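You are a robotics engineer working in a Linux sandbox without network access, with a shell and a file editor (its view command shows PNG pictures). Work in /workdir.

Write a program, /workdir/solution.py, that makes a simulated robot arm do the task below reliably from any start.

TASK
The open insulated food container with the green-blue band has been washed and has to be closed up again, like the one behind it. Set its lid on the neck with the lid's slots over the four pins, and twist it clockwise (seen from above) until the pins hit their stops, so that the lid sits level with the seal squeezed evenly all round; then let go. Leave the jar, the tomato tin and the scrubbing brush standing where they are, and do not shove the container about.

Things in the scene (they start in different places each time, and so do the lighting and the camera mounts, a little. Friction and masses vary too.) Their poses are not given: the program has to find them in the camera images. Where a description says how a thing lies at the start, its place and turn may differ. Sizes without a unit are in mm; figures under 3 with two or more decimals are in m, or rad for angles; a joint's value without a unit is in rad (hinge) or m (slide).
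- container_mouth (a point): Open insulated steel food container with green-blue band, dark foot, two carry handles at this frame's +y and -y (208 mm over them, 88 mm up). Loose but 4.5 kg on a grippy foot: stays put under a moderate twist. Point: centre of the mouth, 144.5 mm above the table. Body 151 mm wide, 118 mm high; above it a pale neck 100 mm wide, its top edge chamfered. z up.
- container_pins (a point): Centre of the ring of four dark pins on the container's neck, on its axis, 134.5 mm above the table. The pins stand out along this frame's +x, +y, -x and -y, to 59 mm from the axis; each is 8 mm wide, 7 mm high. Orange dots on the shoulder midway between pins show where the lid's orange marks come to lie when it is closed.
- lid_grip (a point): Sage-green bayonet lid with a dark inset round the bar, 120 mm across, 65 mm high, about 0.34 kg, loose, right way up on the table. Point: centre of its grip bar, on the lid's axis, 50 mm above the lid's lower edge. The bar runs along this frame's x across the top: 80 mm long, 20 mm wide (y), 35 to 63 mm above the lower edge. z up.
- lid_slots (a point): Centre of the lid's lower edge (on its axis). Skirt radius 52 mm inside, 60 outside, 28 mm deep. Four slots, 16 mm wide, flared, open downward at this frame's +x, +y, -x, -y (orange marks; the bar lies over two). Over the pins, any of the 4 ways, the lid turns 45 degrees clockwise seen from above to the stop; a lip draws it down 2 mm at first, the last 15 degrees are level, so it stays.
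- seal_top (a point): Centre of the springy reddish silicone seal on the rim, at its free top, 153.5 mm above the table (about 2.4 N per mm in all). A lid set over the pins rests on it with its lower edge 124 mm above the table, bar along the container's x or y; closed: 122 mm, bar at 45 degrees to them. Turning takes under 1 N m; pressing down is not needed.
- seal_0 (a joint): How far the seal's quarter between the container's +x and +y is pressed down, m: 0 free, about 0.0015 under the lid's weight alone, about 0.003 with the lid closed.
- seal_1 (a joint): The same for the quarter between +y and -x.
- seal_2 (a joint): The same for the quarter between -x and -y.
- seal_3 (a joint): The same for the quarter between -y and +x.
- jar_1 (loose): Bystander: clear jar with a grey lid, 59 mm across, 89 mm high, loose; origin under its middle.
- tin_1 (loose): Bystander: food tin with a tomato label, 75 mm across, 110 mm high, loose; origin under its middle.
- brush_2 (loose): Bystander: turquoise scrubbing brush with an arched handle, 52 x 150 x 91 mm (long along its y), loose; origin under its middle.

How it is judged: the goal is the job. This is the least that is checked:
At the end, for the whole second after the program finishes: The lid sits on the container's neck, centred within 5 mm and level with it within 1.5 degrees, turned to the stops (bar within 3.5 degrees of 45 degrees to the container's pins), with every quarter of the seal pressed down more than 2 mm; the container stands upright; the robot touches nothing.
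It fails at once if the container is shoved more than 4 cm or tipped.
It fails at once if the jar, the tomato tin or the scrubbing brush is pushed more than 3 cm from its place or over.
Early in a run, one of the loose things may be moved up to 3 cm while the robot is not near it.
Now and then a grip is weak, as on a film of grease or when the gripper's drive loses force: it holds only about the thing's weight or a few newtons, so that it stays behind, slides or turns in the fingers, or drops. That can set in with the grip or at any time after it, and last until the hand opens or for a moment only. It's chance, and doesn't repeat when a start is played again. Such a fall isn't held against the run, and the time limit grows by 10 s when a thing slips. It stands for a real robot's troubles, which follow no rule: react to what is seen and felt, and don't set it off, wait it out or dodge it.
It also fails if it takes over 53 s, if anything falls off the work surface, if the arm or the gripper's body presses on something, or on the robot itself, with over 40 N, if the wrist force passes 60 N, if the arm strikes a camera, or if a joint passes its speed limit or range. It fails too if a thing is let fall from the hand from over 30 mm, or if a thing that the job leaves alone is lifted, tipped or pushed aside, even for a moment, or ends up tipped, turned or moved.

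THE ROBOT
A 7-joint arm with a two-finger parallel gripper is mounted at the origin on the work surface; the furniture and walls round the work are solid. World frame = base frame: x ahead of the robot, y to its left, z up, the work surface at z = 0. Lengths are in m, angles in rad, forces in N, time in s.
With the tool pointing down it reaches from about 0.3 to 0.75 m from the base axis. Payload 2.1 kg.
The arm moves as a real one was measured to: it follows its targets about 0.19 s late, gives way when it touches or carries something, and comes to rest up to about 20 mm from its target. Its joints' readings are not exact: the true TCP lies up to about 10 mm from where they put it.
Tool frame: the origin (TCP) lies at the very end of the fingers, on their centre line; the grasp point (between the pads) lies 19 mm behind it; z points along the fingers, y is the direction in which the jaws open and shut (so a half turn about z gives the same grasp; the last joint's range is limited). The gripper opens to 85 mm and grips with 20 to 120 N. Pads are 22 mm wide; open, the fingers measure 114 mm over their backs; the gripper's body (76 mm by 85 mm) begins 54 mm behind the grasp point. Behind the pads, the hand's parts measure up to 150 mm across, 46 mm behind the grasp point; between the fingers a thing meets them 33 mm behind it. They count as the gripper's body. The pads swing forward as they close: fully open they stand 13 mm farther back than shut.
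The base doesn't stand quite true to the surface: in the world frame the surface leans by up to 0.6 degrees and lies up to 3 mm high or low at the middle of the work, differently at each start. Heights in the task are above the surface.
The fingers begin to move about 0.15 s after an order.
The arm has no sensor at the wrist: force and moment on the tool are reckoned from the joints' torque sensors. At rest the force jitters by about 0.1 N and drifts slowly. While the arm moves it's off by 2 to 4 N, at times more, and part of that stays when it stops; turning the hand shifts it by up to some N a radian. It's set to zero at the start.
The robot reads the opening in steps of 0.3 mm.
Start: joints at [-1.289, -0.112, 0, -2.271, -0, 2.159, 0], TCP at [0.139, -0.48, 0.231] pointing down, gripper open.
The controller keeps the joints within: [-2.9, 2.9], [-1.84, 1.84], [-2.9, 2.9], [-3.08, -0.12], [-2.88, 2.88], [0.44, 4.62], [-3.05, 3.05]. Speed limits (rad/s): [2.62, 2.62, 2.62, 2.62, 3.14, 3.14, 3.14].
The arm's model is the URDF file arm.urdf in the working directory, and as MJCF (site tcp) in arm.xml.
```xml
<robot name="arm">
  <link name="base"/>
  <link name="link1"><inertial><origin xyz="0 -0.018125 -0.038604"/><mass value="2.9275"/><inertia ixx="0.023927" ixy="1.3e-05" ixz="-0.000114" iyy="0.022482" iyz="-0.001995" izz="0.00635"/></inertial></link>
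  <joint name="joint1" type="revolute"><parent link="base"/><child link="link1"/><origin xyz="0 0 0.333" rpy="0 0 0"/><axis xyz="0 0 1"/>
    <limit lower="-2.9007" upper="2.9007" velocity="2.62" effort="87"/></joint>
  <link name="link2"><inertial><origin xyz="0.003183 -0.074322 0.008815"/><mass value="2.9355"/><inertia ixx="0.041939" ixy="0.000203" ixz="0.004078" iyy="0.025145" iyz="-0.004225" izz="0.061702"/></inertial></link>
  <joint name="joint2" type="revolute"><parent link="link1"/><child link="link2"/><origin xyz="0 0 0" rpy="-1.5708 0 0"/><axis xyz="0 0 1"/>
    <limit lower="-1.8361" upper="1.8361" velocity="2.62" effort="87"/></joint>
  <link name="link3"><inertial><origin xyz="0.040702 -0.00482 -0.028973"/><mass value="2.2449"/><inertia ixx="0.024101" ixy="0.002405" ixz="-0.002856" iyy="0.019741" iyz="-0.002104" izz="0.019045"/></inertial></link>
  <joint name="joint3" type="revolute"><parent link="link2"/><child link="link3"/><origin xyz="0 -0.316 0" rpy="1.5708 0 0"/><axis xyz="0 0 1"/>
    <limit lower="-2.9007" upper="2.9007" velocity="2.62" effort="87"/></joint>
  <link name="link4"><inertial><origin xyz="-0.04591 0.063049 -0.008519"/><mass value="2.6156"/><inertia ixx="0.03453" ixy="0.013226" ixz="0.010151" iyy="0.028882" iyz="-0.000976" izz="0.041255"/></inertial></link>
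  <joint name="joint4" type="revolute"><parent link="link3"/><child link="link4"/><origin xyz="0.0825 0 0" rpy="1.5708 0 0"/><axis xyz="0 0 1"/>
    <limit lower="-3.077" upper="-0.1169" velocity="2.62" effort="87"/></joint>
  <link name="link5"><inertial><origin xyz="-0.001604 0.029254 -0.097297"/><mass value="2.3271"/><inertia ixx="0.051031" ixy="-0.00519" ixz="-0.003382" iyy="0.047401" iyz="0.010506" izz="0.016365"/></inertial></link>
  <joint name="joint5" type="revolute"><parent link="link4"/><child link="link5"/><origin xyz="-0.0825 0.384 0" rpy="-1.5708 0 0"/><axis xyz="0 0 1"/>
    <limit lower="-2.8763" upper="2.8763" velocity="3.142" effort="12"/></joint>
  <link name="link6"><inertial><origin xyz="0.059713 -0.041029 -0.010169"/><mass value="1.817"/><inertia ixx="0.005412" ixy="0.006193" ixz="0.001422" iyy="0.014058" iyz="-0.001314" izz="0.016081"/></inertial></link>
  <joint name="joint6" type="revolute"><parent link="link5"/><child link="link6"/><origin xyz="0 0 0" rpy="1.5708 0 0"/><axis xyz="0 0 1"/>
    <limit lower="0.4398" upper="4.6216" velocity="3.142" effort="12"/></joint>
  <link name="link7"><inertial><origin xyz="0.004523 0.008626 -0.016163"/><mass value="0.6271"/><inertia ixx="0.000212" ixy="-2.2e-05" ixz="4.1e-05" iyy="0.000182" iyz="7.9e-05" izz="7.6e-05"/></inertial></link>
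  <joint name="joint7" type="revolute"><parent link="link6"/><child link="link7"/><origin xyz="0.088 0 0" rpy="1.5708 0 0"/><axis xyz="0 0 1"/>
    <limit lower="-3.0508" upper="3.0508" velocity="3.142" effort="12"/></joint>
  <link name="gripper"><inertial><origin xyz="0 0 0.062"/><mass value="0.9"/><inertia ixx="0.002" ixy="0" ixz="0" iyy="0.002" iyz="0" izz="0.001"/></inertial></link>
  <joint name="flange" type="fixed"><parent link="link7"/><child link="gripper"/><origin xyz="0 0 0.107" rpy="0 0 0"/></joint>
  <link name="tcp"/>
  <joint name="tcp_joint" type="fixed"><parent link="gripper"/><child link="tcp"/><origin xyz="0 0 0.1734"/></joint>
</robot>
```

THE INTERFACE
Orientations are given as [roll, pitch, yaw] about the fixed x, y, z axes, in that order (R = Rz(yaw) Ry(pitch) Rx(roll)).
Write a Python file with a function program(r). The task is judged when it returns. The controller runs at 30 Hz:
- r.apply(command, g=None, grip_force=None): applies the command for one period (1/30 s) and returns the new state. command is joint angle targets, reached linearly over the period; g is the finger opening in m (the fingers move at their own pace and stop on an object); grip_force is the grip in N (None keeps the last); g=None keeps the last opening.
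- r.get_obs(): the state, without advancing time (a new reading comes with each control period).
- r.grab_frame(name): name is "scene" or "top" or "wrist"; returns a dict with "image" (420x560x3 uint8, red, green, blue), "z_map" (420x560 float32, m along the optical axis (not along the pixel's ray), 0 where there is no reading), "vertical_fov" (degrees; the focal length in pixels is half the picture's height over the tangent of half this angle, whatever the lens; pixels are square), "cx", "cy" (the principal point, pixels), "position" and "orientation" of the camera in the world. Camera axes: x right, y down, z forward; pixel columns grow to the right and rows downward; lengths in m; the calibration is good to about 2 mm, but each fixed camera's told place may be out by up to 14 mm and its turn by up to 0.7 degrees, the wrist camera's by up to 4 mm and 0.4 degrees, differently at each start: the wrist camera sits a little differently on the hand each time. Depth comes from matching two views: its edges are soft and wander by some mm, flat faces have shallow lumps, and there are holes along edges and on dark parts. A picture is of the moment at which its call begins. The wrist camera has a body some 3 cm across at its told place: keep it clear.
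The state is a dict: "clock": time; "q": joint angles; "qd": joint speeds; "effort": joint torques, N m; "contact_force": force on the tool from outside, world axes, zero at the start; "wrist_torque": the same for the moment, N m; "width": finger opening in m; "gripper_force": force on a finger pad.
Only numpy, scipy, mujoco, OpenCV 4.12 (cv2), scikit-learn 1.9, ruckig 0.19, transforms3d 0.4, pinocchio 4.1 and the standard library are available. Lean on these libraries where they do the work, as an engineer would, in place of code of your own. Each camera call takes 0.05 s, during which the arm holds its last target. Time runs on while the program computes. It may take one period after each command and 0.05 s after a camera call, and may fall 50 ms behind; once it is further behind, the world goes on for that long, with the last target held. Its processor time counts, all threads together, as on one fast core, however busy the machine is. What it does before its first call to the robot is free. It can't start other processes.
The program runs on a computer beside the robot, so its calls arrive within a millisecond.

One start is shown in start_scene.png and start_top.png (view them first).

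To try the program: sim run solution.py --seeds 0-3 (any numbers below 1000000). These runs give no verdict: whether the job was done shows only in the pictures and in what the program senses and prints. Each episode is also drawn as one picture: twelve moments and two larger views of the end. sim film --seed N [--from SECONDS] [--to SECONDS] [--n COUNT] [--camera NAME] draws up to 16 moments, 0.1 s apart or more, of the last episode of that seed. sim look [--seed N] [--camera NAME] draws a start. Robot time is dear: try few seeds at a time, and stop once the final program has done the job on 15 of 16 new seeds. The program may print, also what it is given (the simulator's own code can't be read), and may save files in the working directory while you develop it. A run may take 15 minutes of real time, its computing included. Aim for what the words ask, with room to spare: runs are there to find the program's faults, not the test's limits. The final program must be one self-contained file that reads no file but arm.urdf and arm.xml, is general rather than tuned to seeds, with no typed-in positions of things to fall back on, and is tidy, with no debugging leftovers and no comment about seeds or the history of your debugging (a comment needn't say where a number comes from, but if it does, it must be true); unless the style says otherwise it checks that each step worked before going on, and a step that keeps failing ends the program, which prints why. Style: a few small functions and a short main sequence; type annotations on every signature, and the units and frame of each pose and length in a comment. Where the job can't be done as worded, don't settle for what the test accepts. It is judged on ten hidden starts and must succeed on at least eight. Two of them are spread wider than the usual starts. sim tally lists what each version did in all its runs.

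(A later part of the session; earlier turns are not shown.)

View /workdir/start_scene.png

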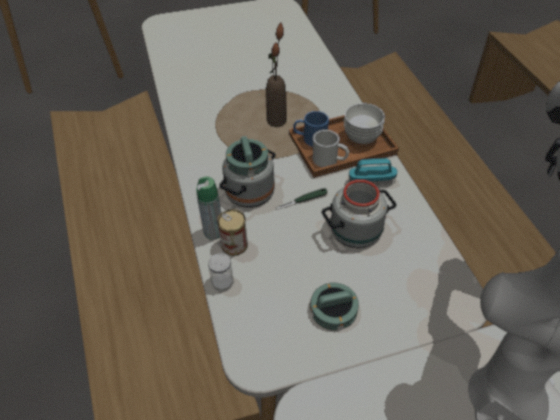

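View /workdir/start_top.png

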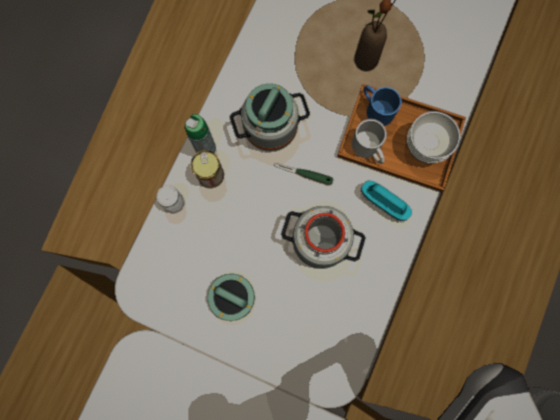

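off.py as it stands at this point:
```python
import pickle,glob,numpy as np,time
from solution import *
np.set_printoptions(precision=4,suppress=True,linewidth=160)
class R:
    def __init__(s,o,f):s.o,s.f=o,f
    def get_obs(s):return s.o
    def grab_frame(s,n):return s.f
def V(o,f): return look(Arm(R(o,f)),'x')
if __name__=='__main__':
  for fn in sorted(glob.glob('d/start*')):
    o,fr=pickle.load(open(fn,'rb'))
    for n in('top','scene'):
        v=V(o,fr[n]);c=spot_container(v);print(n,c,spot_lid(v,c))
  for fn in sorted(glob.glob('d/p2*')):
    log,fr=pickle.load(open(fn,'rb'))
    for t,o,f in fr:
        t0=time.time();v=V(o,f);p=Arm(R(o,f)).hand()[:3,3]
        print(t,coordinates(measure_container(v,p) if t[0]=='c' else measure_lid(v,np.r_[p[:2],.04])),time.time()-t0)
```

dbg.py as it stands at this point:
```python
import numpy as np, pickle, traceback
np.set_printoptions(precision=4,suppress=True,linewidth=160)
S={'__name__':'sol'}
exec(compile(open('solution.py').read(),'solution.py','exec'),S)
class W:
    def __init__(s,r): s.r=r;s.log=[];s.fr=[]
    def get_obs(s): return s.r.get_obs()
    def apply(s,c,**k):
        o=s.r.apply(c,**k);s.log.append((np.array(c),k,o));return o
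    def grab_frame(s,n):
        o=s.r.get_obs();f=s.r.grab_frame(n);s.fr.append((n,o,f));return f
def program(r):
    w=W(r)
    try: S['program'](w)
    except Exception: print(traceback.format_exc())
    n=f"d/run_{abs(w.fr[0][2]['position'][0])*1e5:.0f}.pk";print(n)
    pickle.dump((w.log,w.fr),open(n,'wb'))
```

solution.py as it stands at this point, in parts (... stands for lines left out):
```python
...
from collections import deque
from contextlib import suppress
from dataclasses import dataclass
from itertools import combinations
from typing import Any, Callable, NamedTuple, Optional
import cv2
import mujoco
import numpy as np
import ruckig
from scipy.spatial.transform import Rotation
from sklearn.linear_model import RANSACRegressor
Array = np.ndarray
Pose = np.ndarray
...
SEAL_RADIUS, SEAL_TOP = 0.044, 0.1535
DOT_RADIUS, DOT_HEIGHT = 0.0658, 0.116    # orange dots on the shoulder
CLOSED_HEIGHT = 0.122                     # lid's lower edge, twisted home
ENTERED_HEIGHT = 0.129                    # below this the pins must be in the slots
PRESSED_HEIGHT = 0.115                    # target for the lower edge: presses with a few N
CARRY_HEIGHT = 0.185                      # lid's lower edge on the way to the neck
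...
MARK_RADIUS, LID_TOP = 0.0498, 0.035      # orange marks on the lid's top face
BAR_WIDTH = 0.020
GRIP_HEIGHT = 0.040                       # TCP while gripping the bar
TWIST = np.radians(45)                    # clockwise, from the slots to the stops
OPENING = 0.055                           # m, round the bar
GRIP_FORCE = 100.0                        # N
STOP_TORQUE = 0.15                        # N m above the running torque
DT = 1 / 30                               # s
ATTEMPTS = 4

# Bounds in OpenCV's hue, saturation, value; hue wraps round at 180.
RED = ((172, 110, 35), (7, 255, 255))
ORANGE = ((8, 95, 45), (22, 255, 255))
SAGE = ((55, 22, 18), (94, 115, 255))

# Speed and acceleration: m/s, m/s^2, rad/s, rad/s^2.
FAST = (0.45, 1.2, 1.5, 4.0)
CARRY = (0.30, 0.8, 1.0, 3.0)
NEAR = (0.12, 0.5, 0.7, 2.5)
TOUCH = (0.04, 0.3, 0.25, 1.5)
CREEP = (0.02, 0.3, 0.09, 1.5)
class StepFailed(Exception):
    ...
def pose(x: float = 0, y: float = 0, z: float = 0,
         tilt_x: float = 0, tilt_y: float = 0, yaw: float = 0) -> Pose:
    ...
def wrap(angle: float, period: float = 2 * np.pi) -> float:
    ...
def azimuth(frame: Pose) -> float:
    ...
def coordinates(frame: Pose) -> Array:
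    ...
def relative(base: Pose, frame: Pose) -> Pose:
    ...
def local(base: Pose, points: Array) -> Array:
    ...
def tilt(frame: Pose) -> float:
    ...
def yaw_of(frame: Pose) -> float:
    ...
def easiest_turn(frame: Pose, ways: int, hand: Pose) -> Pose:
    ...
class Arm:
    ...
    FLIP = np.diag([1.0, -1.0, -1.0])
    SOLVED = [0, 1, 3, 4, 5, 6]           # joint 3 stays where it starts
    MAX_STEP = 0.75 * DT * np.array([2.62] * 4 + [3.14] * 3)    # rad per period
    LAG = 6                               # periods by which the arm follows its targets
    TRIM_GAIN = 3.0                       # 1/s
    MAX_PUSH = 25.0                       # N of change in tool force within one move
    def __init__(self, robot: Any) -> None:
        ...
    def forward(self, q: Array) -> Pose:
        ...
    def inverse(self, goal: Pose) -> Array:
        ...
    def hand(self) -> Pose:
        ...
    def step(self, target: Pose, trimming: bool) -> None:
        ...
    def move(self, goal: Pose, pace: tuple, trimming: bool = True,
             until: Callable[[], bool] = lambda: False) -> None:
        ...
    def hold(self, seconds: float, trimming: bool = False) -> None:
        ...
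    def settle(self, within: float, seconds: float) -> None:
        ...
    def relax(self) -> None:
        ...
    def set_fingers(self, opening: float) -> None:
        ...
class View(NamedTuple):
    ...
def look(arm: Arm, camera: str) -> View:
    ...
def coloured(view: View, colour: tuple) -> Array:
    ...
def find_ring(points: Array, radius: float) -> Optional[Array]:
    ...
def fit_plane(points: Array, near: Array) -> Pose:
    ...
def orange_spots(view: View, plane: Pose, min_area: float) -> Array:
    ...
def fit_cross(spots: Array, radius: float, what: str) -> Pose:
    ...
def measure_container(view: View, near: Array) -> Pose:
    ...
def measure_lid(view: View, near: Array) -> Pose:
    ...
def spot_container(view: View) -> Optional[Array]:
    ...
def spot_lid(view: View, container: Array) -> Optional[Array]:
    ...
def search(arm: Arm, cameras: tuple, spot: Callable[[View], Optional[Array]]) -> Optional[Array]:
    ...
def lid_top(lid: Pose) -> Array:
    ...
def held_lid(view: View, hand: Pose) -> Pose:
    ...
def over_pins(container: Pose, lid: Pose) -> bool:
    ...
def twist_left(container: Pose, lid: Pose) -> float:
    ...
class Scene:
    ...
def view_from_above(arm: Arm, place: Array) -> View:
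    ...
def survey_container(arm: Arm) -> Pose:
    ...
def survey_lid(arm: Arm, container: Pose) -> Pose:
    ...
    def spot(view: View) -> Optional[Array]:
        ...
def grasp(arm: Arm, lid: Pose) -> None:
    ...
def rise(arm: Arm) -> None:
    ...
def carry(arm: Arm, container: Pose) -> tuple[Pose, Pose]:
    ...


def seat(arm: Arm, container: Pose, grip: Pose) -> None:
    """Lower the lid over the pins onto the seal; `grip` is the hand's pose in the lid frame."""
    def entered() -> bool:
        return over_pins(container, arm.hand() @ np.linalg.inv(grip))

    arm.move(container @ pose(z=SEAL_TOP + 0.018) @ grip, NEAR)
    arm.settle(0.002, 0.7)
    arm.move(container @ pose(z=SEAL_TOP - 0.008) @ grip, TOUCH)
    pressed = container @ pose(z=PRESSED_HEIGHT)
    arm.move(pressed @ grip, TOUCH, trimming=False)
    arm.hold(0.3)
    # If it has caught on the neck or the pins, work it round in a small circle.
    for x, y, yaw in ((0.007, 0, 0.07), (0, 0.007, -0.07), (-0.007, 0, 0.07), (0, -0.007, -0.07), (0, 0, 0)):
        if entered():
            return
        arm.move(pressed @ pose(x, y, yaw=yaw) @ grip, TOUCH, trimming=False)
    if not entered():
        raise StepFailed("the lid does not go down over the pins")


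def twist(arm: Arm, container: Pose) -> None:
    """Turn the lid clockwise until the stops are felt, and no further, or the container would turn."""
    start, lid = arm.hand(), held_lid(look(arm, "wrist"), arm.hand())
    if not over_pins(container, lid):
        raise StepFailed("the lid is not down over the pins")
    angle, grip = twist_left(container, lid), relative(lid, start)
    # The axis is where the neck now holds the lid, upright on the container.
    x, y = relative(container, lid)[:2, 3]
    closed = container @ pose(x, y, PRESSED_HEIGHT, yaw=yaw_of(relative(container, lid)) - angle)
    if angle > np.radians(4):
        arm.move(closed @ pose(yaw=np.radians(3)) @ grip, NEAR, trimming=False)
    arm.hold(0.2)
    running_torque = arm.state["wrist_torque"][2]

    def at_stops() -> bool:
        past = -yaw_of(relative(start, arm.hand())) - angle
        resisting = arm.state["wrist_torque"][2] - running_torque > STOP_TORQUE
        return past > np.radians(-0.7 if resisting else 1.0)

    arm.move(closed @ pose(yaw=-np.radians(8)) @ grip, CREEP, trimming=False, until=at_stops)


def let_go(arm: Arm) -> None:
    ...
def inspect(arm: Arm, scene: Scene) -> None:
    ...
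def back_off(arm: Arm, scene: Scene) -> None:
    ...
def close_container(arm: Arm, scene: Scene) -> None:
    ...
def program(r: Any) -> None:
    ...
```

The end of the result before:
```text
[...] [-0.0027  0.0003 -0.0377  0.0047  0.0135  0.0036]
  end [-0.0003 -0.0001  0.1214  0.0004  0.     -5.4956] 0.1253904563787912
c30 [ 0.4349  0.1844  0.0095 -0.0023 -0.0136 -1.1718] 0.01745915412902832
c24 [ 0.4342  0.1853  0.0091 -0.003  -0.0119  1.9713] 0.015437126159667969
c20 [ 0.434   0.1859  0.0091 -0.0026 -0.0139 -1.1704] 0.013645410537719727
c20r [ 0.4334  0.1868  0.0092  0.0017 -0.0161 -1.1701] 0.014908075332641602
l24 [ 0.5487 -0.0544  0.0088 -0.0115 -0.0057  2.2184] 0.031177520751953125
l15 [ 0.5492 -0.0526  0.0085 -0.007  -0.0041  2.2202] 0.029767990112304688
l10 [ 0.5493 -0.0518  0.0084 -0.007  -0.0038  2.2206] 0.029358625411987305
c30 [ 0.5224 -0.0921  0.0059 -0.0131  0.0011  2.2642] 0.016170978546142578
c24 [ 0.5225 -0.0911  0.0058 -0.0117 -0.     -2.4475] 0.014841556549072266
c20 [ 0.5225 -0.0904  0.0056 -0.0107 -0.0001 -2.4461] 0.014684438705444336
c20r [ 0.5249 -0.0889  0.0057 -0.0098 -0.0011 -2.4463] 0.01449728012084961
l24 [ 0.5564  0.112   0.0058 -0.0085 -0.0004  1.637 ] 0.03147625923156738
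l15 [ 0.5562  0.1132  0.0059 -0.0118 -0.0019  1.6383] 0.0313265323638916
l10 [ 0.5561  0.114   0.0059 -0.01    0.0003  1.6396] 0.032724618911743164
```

```bash
cd /workdir; rm d/run_*; cat > t6.py <<'E'
import sys
from off import *
for fn in sorted(glob.glob('d/run_*')):
    log,fr=pickle.load(open(fn,'rb'));a=Arm(R(*fr[0][1:]))
    cs=[];near=None
    for x in fr:
        if x[0]!='wrist':continue
        a.state=x[1];v=V(*x[1:])
        try:
            c=measure_container(v,a.hand()[:3,3] if near is None else near);near=c[:3,3];cs.append((round(x[1]['clock'],1),(c[:2,3]*1e3).round(1).tolist(),round(float(np.degrees(wrap(yaw_of(c),np.pi/2))),1)))
        except StepFailed:pass
    print(fn,cs)
E
sim run dbg.py --seeds 3-10 | grep -v drawn; python t6.py
```

```text
seed 3: ran (21.82 s, 0.12 s of it while the program computed)
  peaks (forces smoothed over 0.04 s; joint_speed as a share of its limit): {'wrist_N': 8.14, 'joint_speed': 0.48}
  printed:
    Closed: the lid is 1.4 deg short of the stops, 0.9 mm off centre, 0.3 deg off level and 121.8 mm up.
    d/run_36478.pk
seed 4: ran (23.67 s, 0.26 s of it while the program computed)
  peaks (forces smoothed over 0.04 s; joint_speed as a share of its limit): {'wrist_N': 7.86, 'joint_speed': 0.53}
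  printed:
    Closed: the lid is 1.4 deg short of the stops, 1.4 mm off centre, 0.3 deg off level and 121.7 mm up.
    d/run_38321.pk
seed 5: ran (32.58 s, 0.15 s of it while the program computed)
  peaks (forces smoothed over 0.04 s; joint_speed as a share of its limit): {'wrist_N': 6.43, 'joint_speed': 0.5}
  printed:
    Attempt 1 failed at 20.3 s: cannot see the dots on the container.
    Closed: the lid is 1.4 deg short of the stops, 1.4 mm off centre, 0.2 deg off level and 121.7 mm up.
    d/run_35228.pk
seed 6: ran (22.15 s, 0.12 s of it while the program computed)
  peaks (forces smoothed over 0.04 s; joint_speed as a share of its limit): {'wrist_N': 6.66, 'joint_speed': 0.54}
  printed:
    Closed: the lid is 0.6 deg short of the stops, 0.3 mm off centre, 0.1 deg off level and 121.4 mm up.
    d/run_36641.pk
seed 7: ran (22.3 s, 0.13 s of it while the program computed)
  peaks (forces smoothed over 0.04 s; joint_speed as a share of its limit): {'wrist_N': 8.6, 'joint_speed': 0.56}
  printed:
    Closed: the lid is 0.9 deg short of the stops, 1.0 mm off centre, 0.2 deg off level and 122.2 mm up.
    d/run_36405.pk
seed 8: ran (23.29 s, 0.12 s of it while the program computed)
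  peaks (forces smoothed over 0.04 s; joint_speed as a share of its limit): {'wrist_N': 9.93, 'joint_speed': 0.59}
  printed:
    Closed: the lid is 0.8 deg short of the stops, 1.0 mm off centre, 0.1 deg off level and 121.7 mm up.
    d/run_35563.pk
seed 9: ran (22.32 s, 0.12 s of it while the program computed)
  peaks (forces smoothed over 0.04 s; joint_speed as a share of its limit): {'wrist_N': 7.4, 'joint_speed': 0.54}
  printed:
    Closed: the lid is 1.1 deg short of the stops, 0.8 mm off centre, 0.2 deg off level and 121.8 mm up.
    d/run_36421.pk
seed 10: ran (23.52 s, 0.12 s of it while the program computed)
  peaks (forces smoothed over 0.04 s; joint_speed as a share of its limit): {'wrist_N': 9.31, 'joint_speed': 0.55}
  printed:
    Closed: the lid is 1.4 deg short of the stops, 1.4 mm off centre, 0.2 deg off level and 122.2 mm up.
    d/run_37491.pk
8 run
d/run_35228.pk [(1.9, [447.1, -246.0], 1.6), (11.3, [451.0, -244.5], 1.7), (14.9, [451.4, -243.7], 1.8), (23.4, [446.8, -246.3], 0.7), (31.1, [446.0, -248.2], 0.8)]
d/run_35563.pk [(2.5, [410.0, 123.2], 23.8), (12.8, [410.1, 123.6], 23.9), (16.5, [409.5, 124.3], 24.0), (21.9, [410.0, 123.3], 23.6)]
d/run_36405.pk [(1.8, [375.4, -212.2], 33.8), (11.9, [374.9, -211.8], 33.9), (15.5, [375.1, -210.4], 33.9), (20.9, [374.7, -211.8], 33.9)]
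d/run_36421.pk [(1.9, [432.4, -222.2], -4.2), (11.5, [431.5, -222.6], -4.2), (15.1, [432.3, -221.7], -4.2), (20.9, [431.3, -222.9], -4.6)]
d/run_36478.pk [(2.0, [500.2, -223.6], 0.1), (10.9, [501.0, -223.7], -0.0), (14.4, [501.0, -222.3], 0.2), (20.4, [500.9, -224.1], -0.6)]
d/run_36641.pk [(2.5, [512.4, 110.1], -19.2), (11.8, [512.8, 110.7], -19.1), (15.3, [512.0, 112.1], -19.1), (20.7, [512.8, 110.1], -19.2)]
d/run_37491.pk [(2.4, [511.7, 58.0], 23.8), (4.0, [507.6, 57.9], 23.8), (13.0, [512.1, 58.5], 23.9), (16.6, [511.9, 59.9], 23.9), (22.1, [512.5, 58.4], 23.1)]
d/run_38321.pk [(2.4, [468.2, 53.6], 14.3), (12.5, [468.8, 52.4], 14.3), (16.4, [467.5, 54.5], 14.5), (22.2, [467.9, 52.7], 13.5)]
```

```bash
cd /workdir; cat > t7.py <<'E'
import sys
from off import *
for fn in sorted(glob.glob('d/run_*')):
    log,fr=pickle.load(open(fn,'rb'));a=Arm(R(*fr[0][1:]))
    w=[x for x in fr if x[0]=='wrist']
    if '35228' in fn:
        cv2.imwrite('a.png',np.hstack([cv2.resize(x[2]['image'][...,::-1],None,fx=1.6,fy=1.6) for x in w if 19<x[1]['clock']<21 or x[1]['clock']>30]));continue
    print(fn)
    for x in w[-2:]:
        a.state=x[1];v=V(*x[1:]);h=a.hand();c=measure_container(v,h[:3,3]);l=measure_lid(v,lid_top(c@pose(z=.122)))
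        print('  lid-cont in hand',(h[:3,:3].T@(l[:3,3]-c[:3,3])*1e3).round(1),'lid in hand',(relative(h,l)[:3,3]*1e3).round(1))
    t0=w[-2][1]['clock'];h0=a.forward(w[-2][1]['q']);F0=w[-2][1]['contact_force']
    seg=[x for x in log if t0<x[2]['clock'] and x[2]['width']<.019]
    for c,k,o in seg[-40::5]:
        r=relative(h0,a.forward(o['q']));rc=relative(h0,a.forward(c));print('     ',(r[:3,3]*1e3).round(1),np.degrees(yaw_of(r)).round(1),(rc[:3,3]*1e3).round(1),(h0[:3,:3].T@(o['contact_force']-F0)).round(1),o['wrist_torque'][2].round(2))
E
python t7.py
```

View /workdir/a.png

```text
d/run_35563.pk
  lid-cont in hand [  3.8  -0.4 122.7] lid in hand [ -0.9  -1.8 -36.9]
  lid-cont in hand [  0.8   0.9 121.9] lid in hand [  -0.1    0.5 -143.4]
      [-0.3  0.4 -1.2] -41.2 [ 6.3 -2.8 -2. ] [ 0.   0.2 -1.5] -0.25
      [-0.3  0.4 -1.2] -41.4 [ 6.3 -2.8 -2. ] [ 0.5 -0.3 -2.7] -0.3
      [-0.3  0.4 -1.2] -41.9 [ 6.3 -2.8 -2. ] [ 0.3 -0.4 -1.7] -0.31
      [-0.3  0.4 -1.2] -42.7 [ 6.3 -2.8 -2. ] [-0.5 -1.  -2.6] -0.24
      [-0.3  0.4 -1.2] -43.4 [ 6.3 -2.9 -2. ] [-4.   0.4  0.3] -0.0
      [-0.3  0.3 -1.2] -43.9 [ 6.3 -2.9 -2. ] [-7.3  0.1  3.9] 0.14
      [-0.4  0.2 -1.3] -44.4 [-0.4  0.2 -1.3] [-7.8 -0.4  4.3] 0.2
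      [-0.6  0.3 -1.3] -44.5 [-0.4  0.2 -1.3] [-5.5 -0.   3.7] -0.01
d/run_36405.pk
  lid-cont in hand [  2.9   1.7 122.7] lid in hand [ -2.7  -1.7 -38.5]
  lid-cont in hand [  1.8   0.8 121.9] lid in hand [   0.     1.  -143.5]
      [ 0.1 -1.6 -0.8] -41.2 [ 5.4  2.2 -0.7] [-2.2  0.3  1.7] 0.1
      [ 0.1 -1.6 -0.8] -41.5 [ 5.4  2.1 -0.7] [-1.9  0.   2.5] 0.11
      [ 0.1 -1.6 -0.9] -41.9 [ 5.4  2.1 -0.7] [-1.8  0.4  2. ] 0.13
      [ 0.1 -1.6 -0.9] -42.6 [ 5.4  2.1 -0.7] [-1.3  0.3  1.3] 0.14
      [ 0.  -1.5 -0.9] -43.2 [ 5.3  2.  -0.7] [-2.9  0.5  1.7] 0.34
      [-0.2 -1.4 -1. ] -43.7 [ 5.3  2.  -0.7] [-2.9 -0.3  4.1] 0.37
      [-0.5 -1.3 -1.2] -44.4 [-0.4 -1.3 -1.1] [-3.1 -1.2  4.2] 0.39
      [-0.7 -1.3 -1.3] -44.4 [-0.4 -1.3 -1.1] [-1.5 -0.3  4.8] 0.24
d/run_36421.pk
  lid-cont in hand [  0.9  -2.  122.6] lid in hand [ -0.7   1.4 -37.8]
  lid-cont in hand [  0.9  -0.9 122.2] lid in hand [   0.4   -1.  -144. ]
      [-0.3  0.2 -0.5] -41.0 [ 5.1 -2.8 -2.2] [ 1.3  0.9 -2.3] 0.14
      [-0.2  0.2 -0.5] -41.7 [ 5.1 -2.8 -2.2] [ 1.6  0.6 -0.6] 0.1
      [-0.3  0.2 -0.6] -42.6 [ 5.1 -2.8 -2.2] [0.6 0.4 0.9] 0.12
      [-0.3  0.2 -0.6] -43.4 [ 5.1 -2.8 -2.2] [0.2 1.1 1.1] 0.15
      [-0.1  0.5 -0.6] -44.1 [ 5.1 -2.8 -2.2] [ 0.8  1.  -0.3] 0.35
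      [-0.1  0.7 -0.6] -44.5 [ 5.  -2.8 -2.2] [-1.   1.6  2.2] 0.59
      [-0.2  0.8 -0.7] -45.0 [-0.2  0.8 -0.7] [-0.1  0.8  1.7] 0.56
      [-0.1  0.9 -0.7] -44.9 [-0.2  0.8 -0.7] [-0.7 -0.1  1.5] 0.38
d/run_36478.pk
  lid-cont in hand [  1.7  -1.3 122. ] lid in hand [ -2.8  -0.4 -37.8]
  lid-cont in hand [  1.1  -0.6 121.9] lid in hand [   1.3   -0.5 -144.2]
      [ 0.1  0.  -0.6] -40.4 [ 6.6 -0.8 -2.2] [-0.3 -1.5 -1.5] 0.08
      [ 0.1  0.  -0.6] -41.2 [ 6.6 -0.8 -2.2] [-0.3 -1.8 -1.5] 0.05
      [ 0.1  0.  -0.6] -42.0 [ 6.6 -0.8 -2.2] [-0.9 -1.5 -1.6] 0.06
      [ 0.1  0.  -0.6] -42.9 [ 6.5 -0.9 -2.2] [ 0.3 -0.8 -0.7] 0.13
      [-0.1 -0.1 -0.7] -43.5 [ 6.5 -0.9 -2.2] [-0.1  0.1  1.2] 0.36
      [-0.2 -0.2 -0.9] -44.0 [ 6.5 -0.9 -2.2] [-2.8  0.2  3.4] 0.54
      [-0.3 -0.2 -0.9] -44.6 [-0.3 -0.2 -0.9] [-0.9 -0.3  0.9] 0.51
      [-0.3 -0.2 -0.9] -44.5 [-0.3 -0.2 -0.9] [-0.1 -0.2  1.3] 0.33
d/run_36641.pk
  lid-cont in hand [  2.5   0.3 122.7] lid in hand [ -3.9   0.5 -38. ]
  lid-cont in hand [  0.8  -0.1 121.5] lid in hand [   0.3   -1.7 -143.5]
      [-0.1 -2.1 -1.4] -41.2 [ 2.7 -2.4 -0.3] [ 2.7  2.  -2.2] 0.12
      [-0.1 -2.1 -1.4] -41.5 [ 2.7 -2.4 -0.3] [ 2.3  2.6 -1.9] -0.01
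      [-0.1 -2.1 -1.4] -41.8 [ 2.6 -2.4 -0.3] [ 2.3  3.  -1.7] -0.08
      [-0.1 -2.1 -1.4] -42.6 [ 2.6 -2.5 -0.3] [ 2.2  2.7 -1.7] 0.04
      [-0.1 -2.1 -1.4] -43.4 [ 2.5 -2.5 -0.3] [ 1.7  2.8 -2.6] 0.05
      [-0.2 -1.9 -1.5] -44.0 [ 2.5 -2.5 -0.3] [-0.   1.8  0. ] 0.29
      [-0.6 -1.4 -1.5] -44.5 [-0.4 -1.6 -1.5] [-2.5  0.4  2.5] 0.5
      [-0.8 -1.2 -1.5] -44.6 [-0.4 -1.6 -1.5] [-1.5  0.5  2.3] 0.29
d/run_37491.pk
  lid-cont in hand [  0.6  -1.  122.6] lid in hand [ -1.4  -3.1 -37.9]
  lid-cont in hand [  1.7  -0.8 122.1] lid in hand [   1.    -2.5 -143.9]
      [ 0.  -1.  -0.6] -41.6 [ 7.4 -2.2 -3.6] [-2.4  0.9  0.6] 0.35
      [ 0.  -1.  -0.6] -41.8 [ 7.4 -2.2 -3.6] [-2.7  1.4  1.6] 0.28
      [ 0.  -1.  -0.6] -42.2 [ 7.4 -2.2 -3.6] [-3.5  1.2 -0. ] 0.3
      [ 0.  -1.  -0.6] -43.0 [ 7.4 -2.3 -3.6] [-4.3  0.4  1.1] 0.45
      [-0.1 -1.1 -0.7] -43.5 [ 7.4 -2.3 -3.6] [-6.   1.5  2.1] 0.48
      [-0.3 -1.2 -0.8] -44.0 [ 7.4 -2.4 -3.6] [-4.5  1.   2.8] 0.7
      [-0.3 -1.2 -0.8] -44.8 [-0.3 -1.2 -0.8] [-2.9  1.5  2.6] 0.62
      [-0.3 -1.2 -0.8] -44.7 [-0.3 -1.2 -0.8] [-2.8  1.4  2.3] 0.43
d/run_38321.pk
  lid-cont in hand [  2.   -1.7 122.2] lid in hand [ -2.2  -0.3 -39. ]
  lid-cont in hand [  1.7  -1.6 121.9] lid in hand [   0.6    0.6 -143.3]
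      [ 0.2  0.2 -0.6] -40.6 [ 5.2 -6.4 -3.5] [-1.7 -0.1  0.5] 0.2
      [ 0.2  0.2 -0.6] -41.4 [ 5.2 -6.4 -3.5] [-2.   1.2  0.9] 0.16
      [ 0.1  0.2 -0.6] -42.2 [ 5.2 -6.4 -3.5] [-1.8  0.3  1.7] 0.21
      [ 0.1  0.2 -0.6] -43.1 [ 5.1 -6.4 -3.5] [-1.6  1.1  1.2] 0.2
      [ 0.1  0.3 -0.7] -43.7 [ 5.1 -6.4 -3.5] [-1.8  2.   1.1] 0.43
      [ 0.1  0.3 -0.7] -44.1 [ 5.1 -6.5 -3.5] [-1.9  1.5  2.3] 0.56
      [ 0.2  0.2 -0.6] -44.8 [ 0.1  0.2 -0.7] [-0.4  2.3  1.3] 0.5
      [ 0.2  0.3 -0.6] -44.7 [ 0.1  0.2 -0.7] [-0.9  0.3  1.7] 0.28
```

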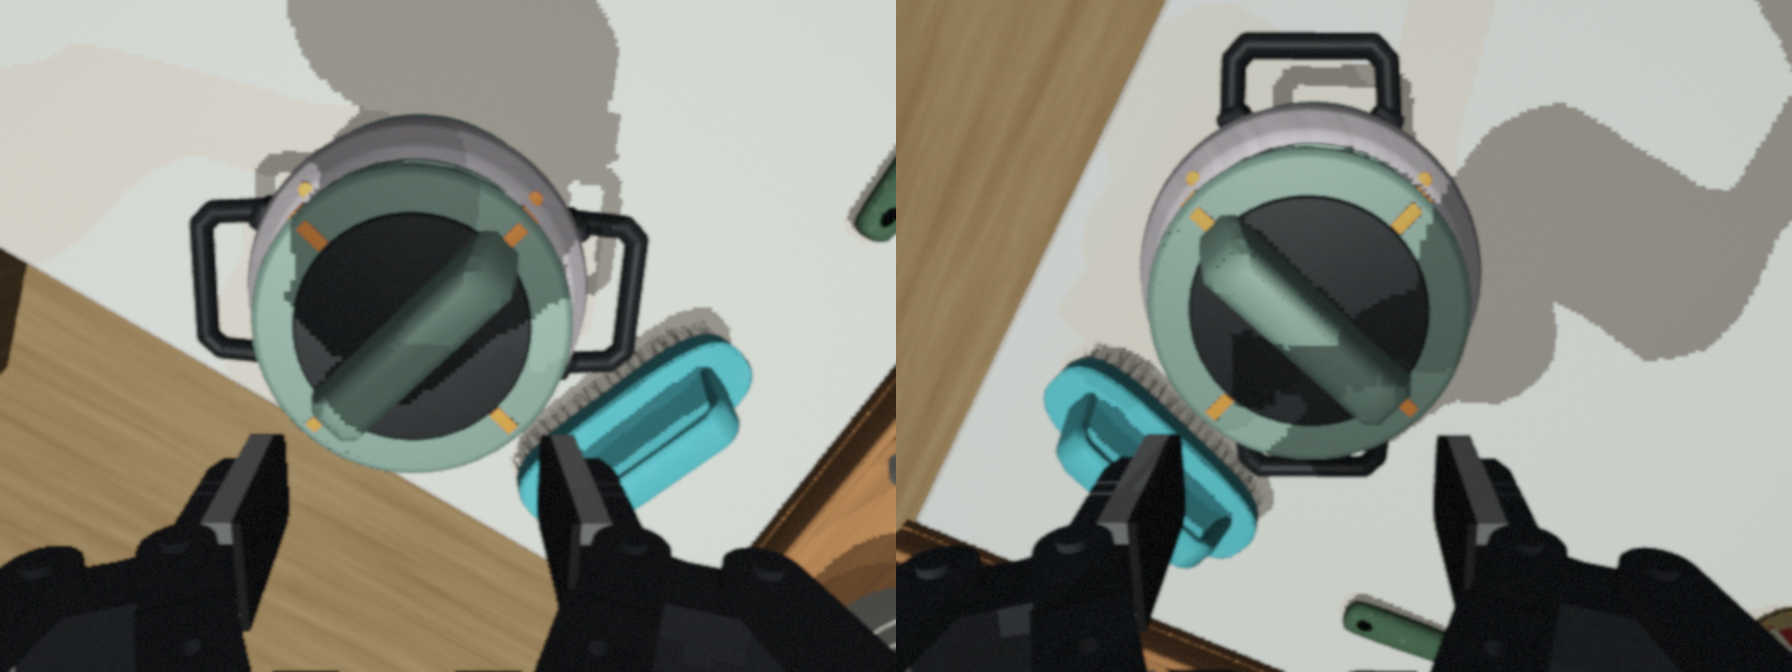

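```bash
cd /workdir; cat > ed.py <<'E'
s=open('solution.py').read()
s=s.replace("ORANGE = ((8, 95, 45), (22, 255, 255))","ORANGE = ((7, 75, 40), (31, 255, 255))")
a=s.index('    start, lid = arm.hand(), held_lid');b=s.index("    if angle > np.radians(4)")
s=s[:a]+'''    arm.relax()                           # a sideways push would bring one pin to its stop before the rest
    start, lid = arm.hand(), held_lid(look(arm, "wrist"), arm.hand())
    if not over_pins(container, lid):
        raise StepFailed("the lid is not down over the pins")
    angle, grip = twist_left(container, lid), relative(lid, start)
    closed = container @ pose(z=CLOSED_HEIGHT - 0.003, yaw=yaw_of(relative(container, lid)) - angle)
'''+s[b:]
s=s.replace("-0.7 if resisting else 1.0","-0.3 if resisting else 1.2")
open('solution.py','w').write(s)
s=open('dbg.py').read()
s=s.replace("class W:",'''_seat=S['seat']
def seat(arm,c,g):
    st=arm.step;rows=[];nxt=[.160,.150,.144,.138,.130]
    def step(t,tr):
        st(t,tr);l=S['coordinates'](np.eye(4)@S['relative'](c,arm.hand()@np.linalg.inv(g)))
        if nxt and l[2]<nxt[0]: rows.append(f"z{nxt.pop(0)*1e3:.0f}:({l[0]*1e3:.1f},{l[1]*1e3:.1f},{np.degrees(S['wrap'](l[5])):.1f})")
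    arm.step=step;t0=arm.state['clock']
    try:_seat(arm,c,g)
    finally: del arm.step;print(' '.join(rows),f"{arm.state['clock']-t0:.1f}s")
S['seat']=seat
class W:''')
open('dbg.py','w').write(s)
E
python ed.py; python t6.py | head -3; mkdir -p old; mv d/run_* old/; sim run dbg.py --seeds 10-17 | grep -v drawn; python t6.py
```

```text
d/run_35228.pk [(1.9, [447.0, -246.1], 1.7), (11.3, [450.9, -244.2], 1.7), (14.9, [451.4, -243.8], 1.8), (20.2, [450.4, -245.0], 0.8), (21.8, [450.2, -245.0], 0.8), (23.4, [446.5, -246.7], 0.6), (31.1, [445.8, -248.2], 0.8)]
d/run_35563.pk [(2.5, [410.0, 123.2], 23.8), (12.8, [410.1, 123.6], 23.9), (16.5, [409.5, 124.4], 24.0), (21.9, [410.0, 123.2], 23.5)]
d/run_36405.pk [(1.8, [375.5, -212.2], 33.7), (11.9, [374.8, -211.8], 33.8), (15.5, [375.1, -210.5], 33.9), (20.9, [374.8, -211.9], 33.8)]
seed 10: ran (23.38 s, 0.08 s of it while the program computed)
  peaks (forces smoothed over 0.04 s; joint_speed as a share of its limit): {'wrist_N': 7.33, 'joint_speed': 0.55}
  printed:
    z160:(-3.8,2.0,0.0) z150:(-1.7,1.3,0.0) z144:(-1.4,0.8,-0.0) z138:(0.4,0.1,-0.0) z130:(1.2,-0.1,-0.0) 3.5s
    Closed: the lid is 0.8 deg short of the stops, 0.5 mm off centre, 0.2 deg off level and 122.4 mm up.
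    d/run_37491.pk
seed 11: ran (23.14 s, 0.07 s of it while the program computed)
  peaks (forces smoothed over 0.04 s; joint_speed as a share of its limit): {'wrist_N': 8.86, 'joint_speed': 0.57}
  printed:
    z160:(-1.9,1.7,-0.2) z150:(-1.1,1.9,-0.1) z144:(-0.5,1.8,-0.1) z138:(0.8,1.7,-0.0) z130:(0.8,1.8,-0.0) 3.5s
    Closed: the lid is 0.9 deg short of the stops, 0.4 mm off centre, 0.1 deg off level and 122.1 mm up.
    d/run_34316.pk
seed 12: ran (22.01 s, 0.11 s of it while the program computed)
  peaks (forces smoothed over 0.04 s; joint_speed as a share of its limit): {'wrist_N': 6.27, 'joint_speed': 0.55}
  printed:
    z160:(-3.7,0.5,0.1) z150:(-2.7,0.6,0.1) z144:(-1.2,0.7,0.1) z138:(0.7,0.7,0.1) z130:(0.8,0.9,0.1) 3.5s
    Closed: the lid is 0.6 deg short of the stops, 0.4 mm off centre, 0.1 deg off level and 122.3 mm up.
    d/run_34306.pk
seed 13: ran (22.38 s, 0.08 s of it while the program computed)
  peaks (forces smoothed over 0.04 s; joint_speed as a share of its limit): {'wrist_N': 6.44, 'joint_speed': 0.49}
  printed:
    z160:(-8.2,-1.0,-0.0) z150:(-5.0,-0.6,0.0) z144:(-4.2,-0.5,0.0) z138:(-2.7,-0.2,0.0) z130:(-2.5,-0.1,0.0) 3.4s
    Closed: the lid is 0.2 deg short of the stops, 0.3 mm off centre, 0.1 deg off level and 122.4 mm up.
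    d/run_38381.pk
seed 14: ran (22.71 s, 0.14 s of it while the program computed)
  peaks (forces smoothed over 0.04 s; joint_speed as a share of its limit): {'wrist_N': 7.18, 'joint_speed': 0.53}
  printed:
    z160:(-3.0,-2.1,-0.1) z150:(-3.4,-2.1,-0.1) z144:(-2.7,-1.5,-0.1) z138:(-1.6,-0.5,-0.1) z130:(-1.5,-0.3,-0.1) 3.5s
    Closed: the lid is 0.3 deg short of the stops, 0.6 mm off centre, 0.0 deg off level and 121.8 mm up.
    d/run_34416.pk
seed 15: ran (22.28 s, 0.12 s of it while the program computed)
  peaks (forces smoothed over 0.04 s; joint_speed as a share of its limit): {'wrist_N': 7.42, 'joint_speed': 0.54}
  printed:
    z160:(-4.3,2.1,0.0) z150:(-2.2,1.3,0.1) z144:(-1.7,0.4,0.0) z138:(0.8,-0.1,0.1) z130:(1.0,-0.1,0.1) 3.5s
    Closed: the lid is 0.9 deg short of the stops, 0.5 mm off centre, 0.1 deg off level and 121.7 mm up.
    d/run_35742.pk
seed 16: ran (21.38 s, 0.12 s of it while the program computed)
  peaks (forces smoothed over 0.04 s; joint_speed as a share of its limit): {'wrist_N': 10.44, 'joint_speed': 0.51}
  printed:
    z160:(-1.9,-0.1,0.0) z150:(-1.0,0.3,0.0) z144:(-0.4,0.6,0.0) z138:(0.8,1.0,0.0) z130:(0.8,1.2,0.1) 3.5s
    Closed: the lid is 0.5 deg short of the stops, 0.5 mm off centre, 0.0 deg off level and 122.3 mm up.
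    d/run_34578.pk
seed 17: ran (22.35 s, 0.12 s of it while the program computed)
  peaks (forces smoothed over 0.04 s; joint_speed as a share of its limit): {'wrist_N': 8.67, 'joint_speed': 0.54}
  printed:
    z160:(-1.8,1.0,0.2) z150:(-1.1,0.3,0.2) z144:(-0.6,-0.1,0.2) z138:(0.5,-1.1,0.2) z130:(0.5,-1.1,0.2) 3.5s
    Closed: the lid is 0.8 deg short of the stops, 0.3 mm off centre, 0.0 deg off level and 121.6 mm up.
    d/run_36500.pk
8 run
d/run_34306.pk [(2.0, [410.2, -126.0], -14.5), (11.3, [410.3, -125.8], -14.4), (15.0, [410.0, -124.6], -14.4), (20.6, [409.4, -126.4], -14.6)]
d/run_34316.pk [(2.6, [486.0, 191.6], 16.2), (4.2, [483.1, 190.0], 16.2), (12.2, [485.9, 191.0], 16.2), (15.8, [485.1, 191.5], 16.3), (21.7, [485.8, 191.2], 15.8)]
d/run_34416.pk [(2.0, [540.8, -167.3], 37.6), (12.0, [540.5, -167.0], 37.7), (15.6, [541.0, -166.1], 37.8), (21.3, [540.4, -167.7], 37.7)]
d/run_34578.pk [(1.8, [423.2, -259.5], 44.6), (10.7, [422.9, -259.5], 44.7), (14.3, [423.2, -258.3], 44.8), (20.0, [422.7, -259.6], 44.7)]
d/run_35742.pk [(2.5, [482.1, 100.2], 23.5), (11.5, [481.9, 100.7], 23.6), (15.2, [481.1, 101.9], 23.6), (20.9, [482.4, 100.4], 23.1)]
d/run_36500.pk [(2.5, [491.7, 123.4], -37.5), (4.2, [488.6, 124.1], -37.4), (11.6, [493.1, 121.8], -37.5), (15.2, [493.0, 122.5], -37.5), (20.9, [493.4, 121.3], -37.9)]
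d/run_37491.pk [(2.4, [511.8, 58.1], 23.8), (4.0, [507.5, 57.6], 23.7), (12.8, [512.3, 58.4], 23.8), (16.3, [511.8, 60.0], 23.9), (21.9, [512.2, 58.2], 23.8)]
d/run_38381.pk [(1.9, [479.5, -237.9], -33.8), (11.8, [479.2, -237.3], -33.8), (15.3, [479.7, -236.8], -33.8), (20.9, [479.1, -237.5], -33.9)]
```

```bash
cd /workdir; cat > ed.py <<'E'
s=open('solution.py').read()
s=s.replace('''    arm.move(container @ pose(z=SEAL_TOP + 0.018) @ grip, NEAR)
    arm.settle(0.002, 0.7)
    arm.move(container @ pose(z=SEAL_TOP - 0.008) @ grip, TOUCH)
''','''    arm.move(container @ pose(z=CARRY_HEIGHT - 0.005) @ grip, NEAR)
    # A steady descent keeps the joints sliding, so the trim can centre the lid before it touches.
    arm.move(container @ pose(z=SEAL_TOP - 0.012) @ grip, CREEP)
''')
open('solution.py','w').write(s)
E
python ed.py
cat > mk.py <<'E'
base=open('dbg.py').read()
F='''
MODE=%r
st={'n':0,'done':False,'on':False}
_apply=W.apply
def hook(name):
    f=S[name]
    def g(*a):
        if not st['done'] and not st['on']: st['on']=True;st['n']=0
        return f(*a)
    S[name]=g
def apply(s,c,**k):
    if st['on']:
        st['n']+=1
        if st['n']==MODE[1]: k=dict(g=MODE[2]);print('INJECT',s.r.get_obs()['clock'])
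        elif st['n']==MODE[1]+MODE[3]: k=k or dict(g=0.0);st['on']=False;st['done']=True
        elif k and st['n']>MODE[1]: st['on']=False;st['done']=True
    return _apply(s,c,**k)
if MODE[0]=='err':
    _c=S['carry']
    def carry(a,c):
        c,g=_c(a,c)
        if not st['done']: st['done']=True;g=S['pose'](MODE[1],0,yaw=MODE[2])@g
        return c,g
    S['carry']=carry
else: hook(MODE[0]);W.apply=apply
'''
for n,m in dict(A=('carry',1,.026,22),B=('carry',45,.026,10),C=('seat',2,.026,10),D=('twist',12,.04,400),E=('err',.008,.13),F=('err',0,.45)).items():
    open(f'f{n}.py','w').write(base+F%(m,))
E
python mk.py; rm d/run_*; i=20; for n in A B C D E F; do echo == $n; sim run f$n.py --seeds $i | grep -v '^1 run'; i=$((i+1)); done
```

```text
== A
seed 20: ran (35.48 s, 0.12 s of it while the program computed)
  peaks (forces smoothed over 0.04 s; joint_speed as a share of its limit): {'wrist_N': 9.42, 'joint_speed': 0.58}
  printed:
    INJECT 8.05
    Attempt 1 failed at 9.1 s: the lid slipped out of the fingers.
    Attempt 2 failed at 13.0 s: cannot see the marks on the lid.
    z160:(-1.9,-1.0,-0.0) z150:(-1.3,-0.4,0.0) z144:(-0.6,0.2,0.0) z138:(0.4,1.0,0.0) z130:(0.7,1.5,0.1) 3.9s
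    Closed: the lid is 0.3 deg short of the stops, 0.4 mm off centre, 0.1 deg off level and 122.1 mm up.
    d/run_37380.pk
seed 20 drawn, picture: /workdir/pics/film_26_20.png
== B
seed 21: ran (32.4 s, 0.12 s of it while the program computed)
  peaks (forces smoothed over 0.04 s; joint_speed as a share of its limit): {'wrist_N': 8.95, 'joint_speed': 0.54}
  printed:
    INJECT 10.1167
    Attempt 1 failed at 10.8 s: the lid slipped out of the fingers.
    z160:(-3.2,2.0,0.1) z150:(-1.4,0.6,0.2) z144:(-0.6,-0.1,0.1) z138:(0.9,-1.4,0.1) z130:(1.0,-1.4,0.2) 3.9s
    Closed: the lid is 0.8 deg short of the stops, 0.6 mm off centre, 0.1 deg off level and 122.0 mm up.
    d/run_38714.pk
seed 21 drawn, picture: /workdir/pics/film_27_21.png
== C
seed 22: ran (25.37 s, 0.13 s of it while the program computed)
  peaks (forces smoothed over 0.04 s; joint_speed as a share of its limit): {'wrist_N': 5.56, 'joint_speed': 0.55}
  printed:
    INJECT 10.7917
     0.7s
    Attempt 1 failed at 11.4 s: the lid slipped out of the fingers.
    Closed: the lid is 0.4 deg short of the stops, 0.6 mm off centre, 0.2 deg off level and 121.7 mm up.
    d/run_37843.pk
seed 22 drawn, picture: /workdir/pics/film_28_22.png
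== D
seed 23: ran (35.95 s, 0.13 s of it while the program computed)
  peaks (forces smoothed over 0.04 s; joint_speed as a share of its limit): {'wrist_N': 7.34, 'joint_speed': 0.56}
  printed:
    z160:(-3.8,2.1,-0.1) z150:(-1.3,1.1,-0.1) z144:(-0.6,0.9,-0.1) z138:(1.4,0.3,-0.1) z130:(1.6,0.3,-0.1) 3.9s
    INJECT 16.7333
    Attempt 1 failed at 22.4 s: the lid is 33.5 deg short of the stops, 1.4 mm off centre, 0.1 deg off level and 124.0 mm up.
    Closed: the lid is 0.6 deg short of the stops, 0.5 mm off centre, 0.2 deg off level and 122.0 mm up.
    d/run_35276.pk
seed 23 drawn, picture: /workdir/pics/film_29_23.png
== E
seed 24: ran (23.88 s, 0.12 s of it while the program computed)
  peaks (forces smoothed over 0.04 s; joint_speed as a share of its limit): {'wrist_N': 13.56, 'joint_speed': 0.57}
  printed:
    z160:(-2.2,-0.0,0.4) z150:(-0.6,-0.8,0.3) z144:(-0.7,0.0,0.4) z138:(2.6,-0.2,-0.1) z130:(3.5,2.3,-2.6) 5.5s
    Closed: the lid is 0.6 deg short of the stops, 0.4 mm off centre, 0.1 deg off level and 122.2 mm up.
    d/run_36164.pk
seed 24 drawn, picture: /workdir/pics/film_30_24.png
== F
seed 25: ran (40.98 s, 0.13 s of it while the program computed)
  peaks (forces smoothed over 0.04 s; joint_speed as a share of its limit): {'wrist_N': 21.89, 'joint_speed': 0.57}
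  printed:
    z160:(-2.1,0.9,0.2) z150:(-0.1,0.9,-0.1) z144:(0.9,0.8,-0.1) z138:(3.7,0.5,-0.1) 8.3s
    Attempt 1 failed at 21.1 s: the lid does not go down over the pins.
    z160:(-2.7,0.8,0.1) z150:(-0.6,-0.1,0.0) z144:(0.4,-0.1,0.0) z138:(1.4,-0.1,0.1) z130:(1.2,0.1,0.1) 3.9s
    Closed: the lid is 0.9 deg short of the stops, 0.7 mm off centre, 0.1 deg off level and 122.1 mm up.
    d/run_36583.pk
seed 25 drawn, picture: /workdir/pics/film_31_25.png
```

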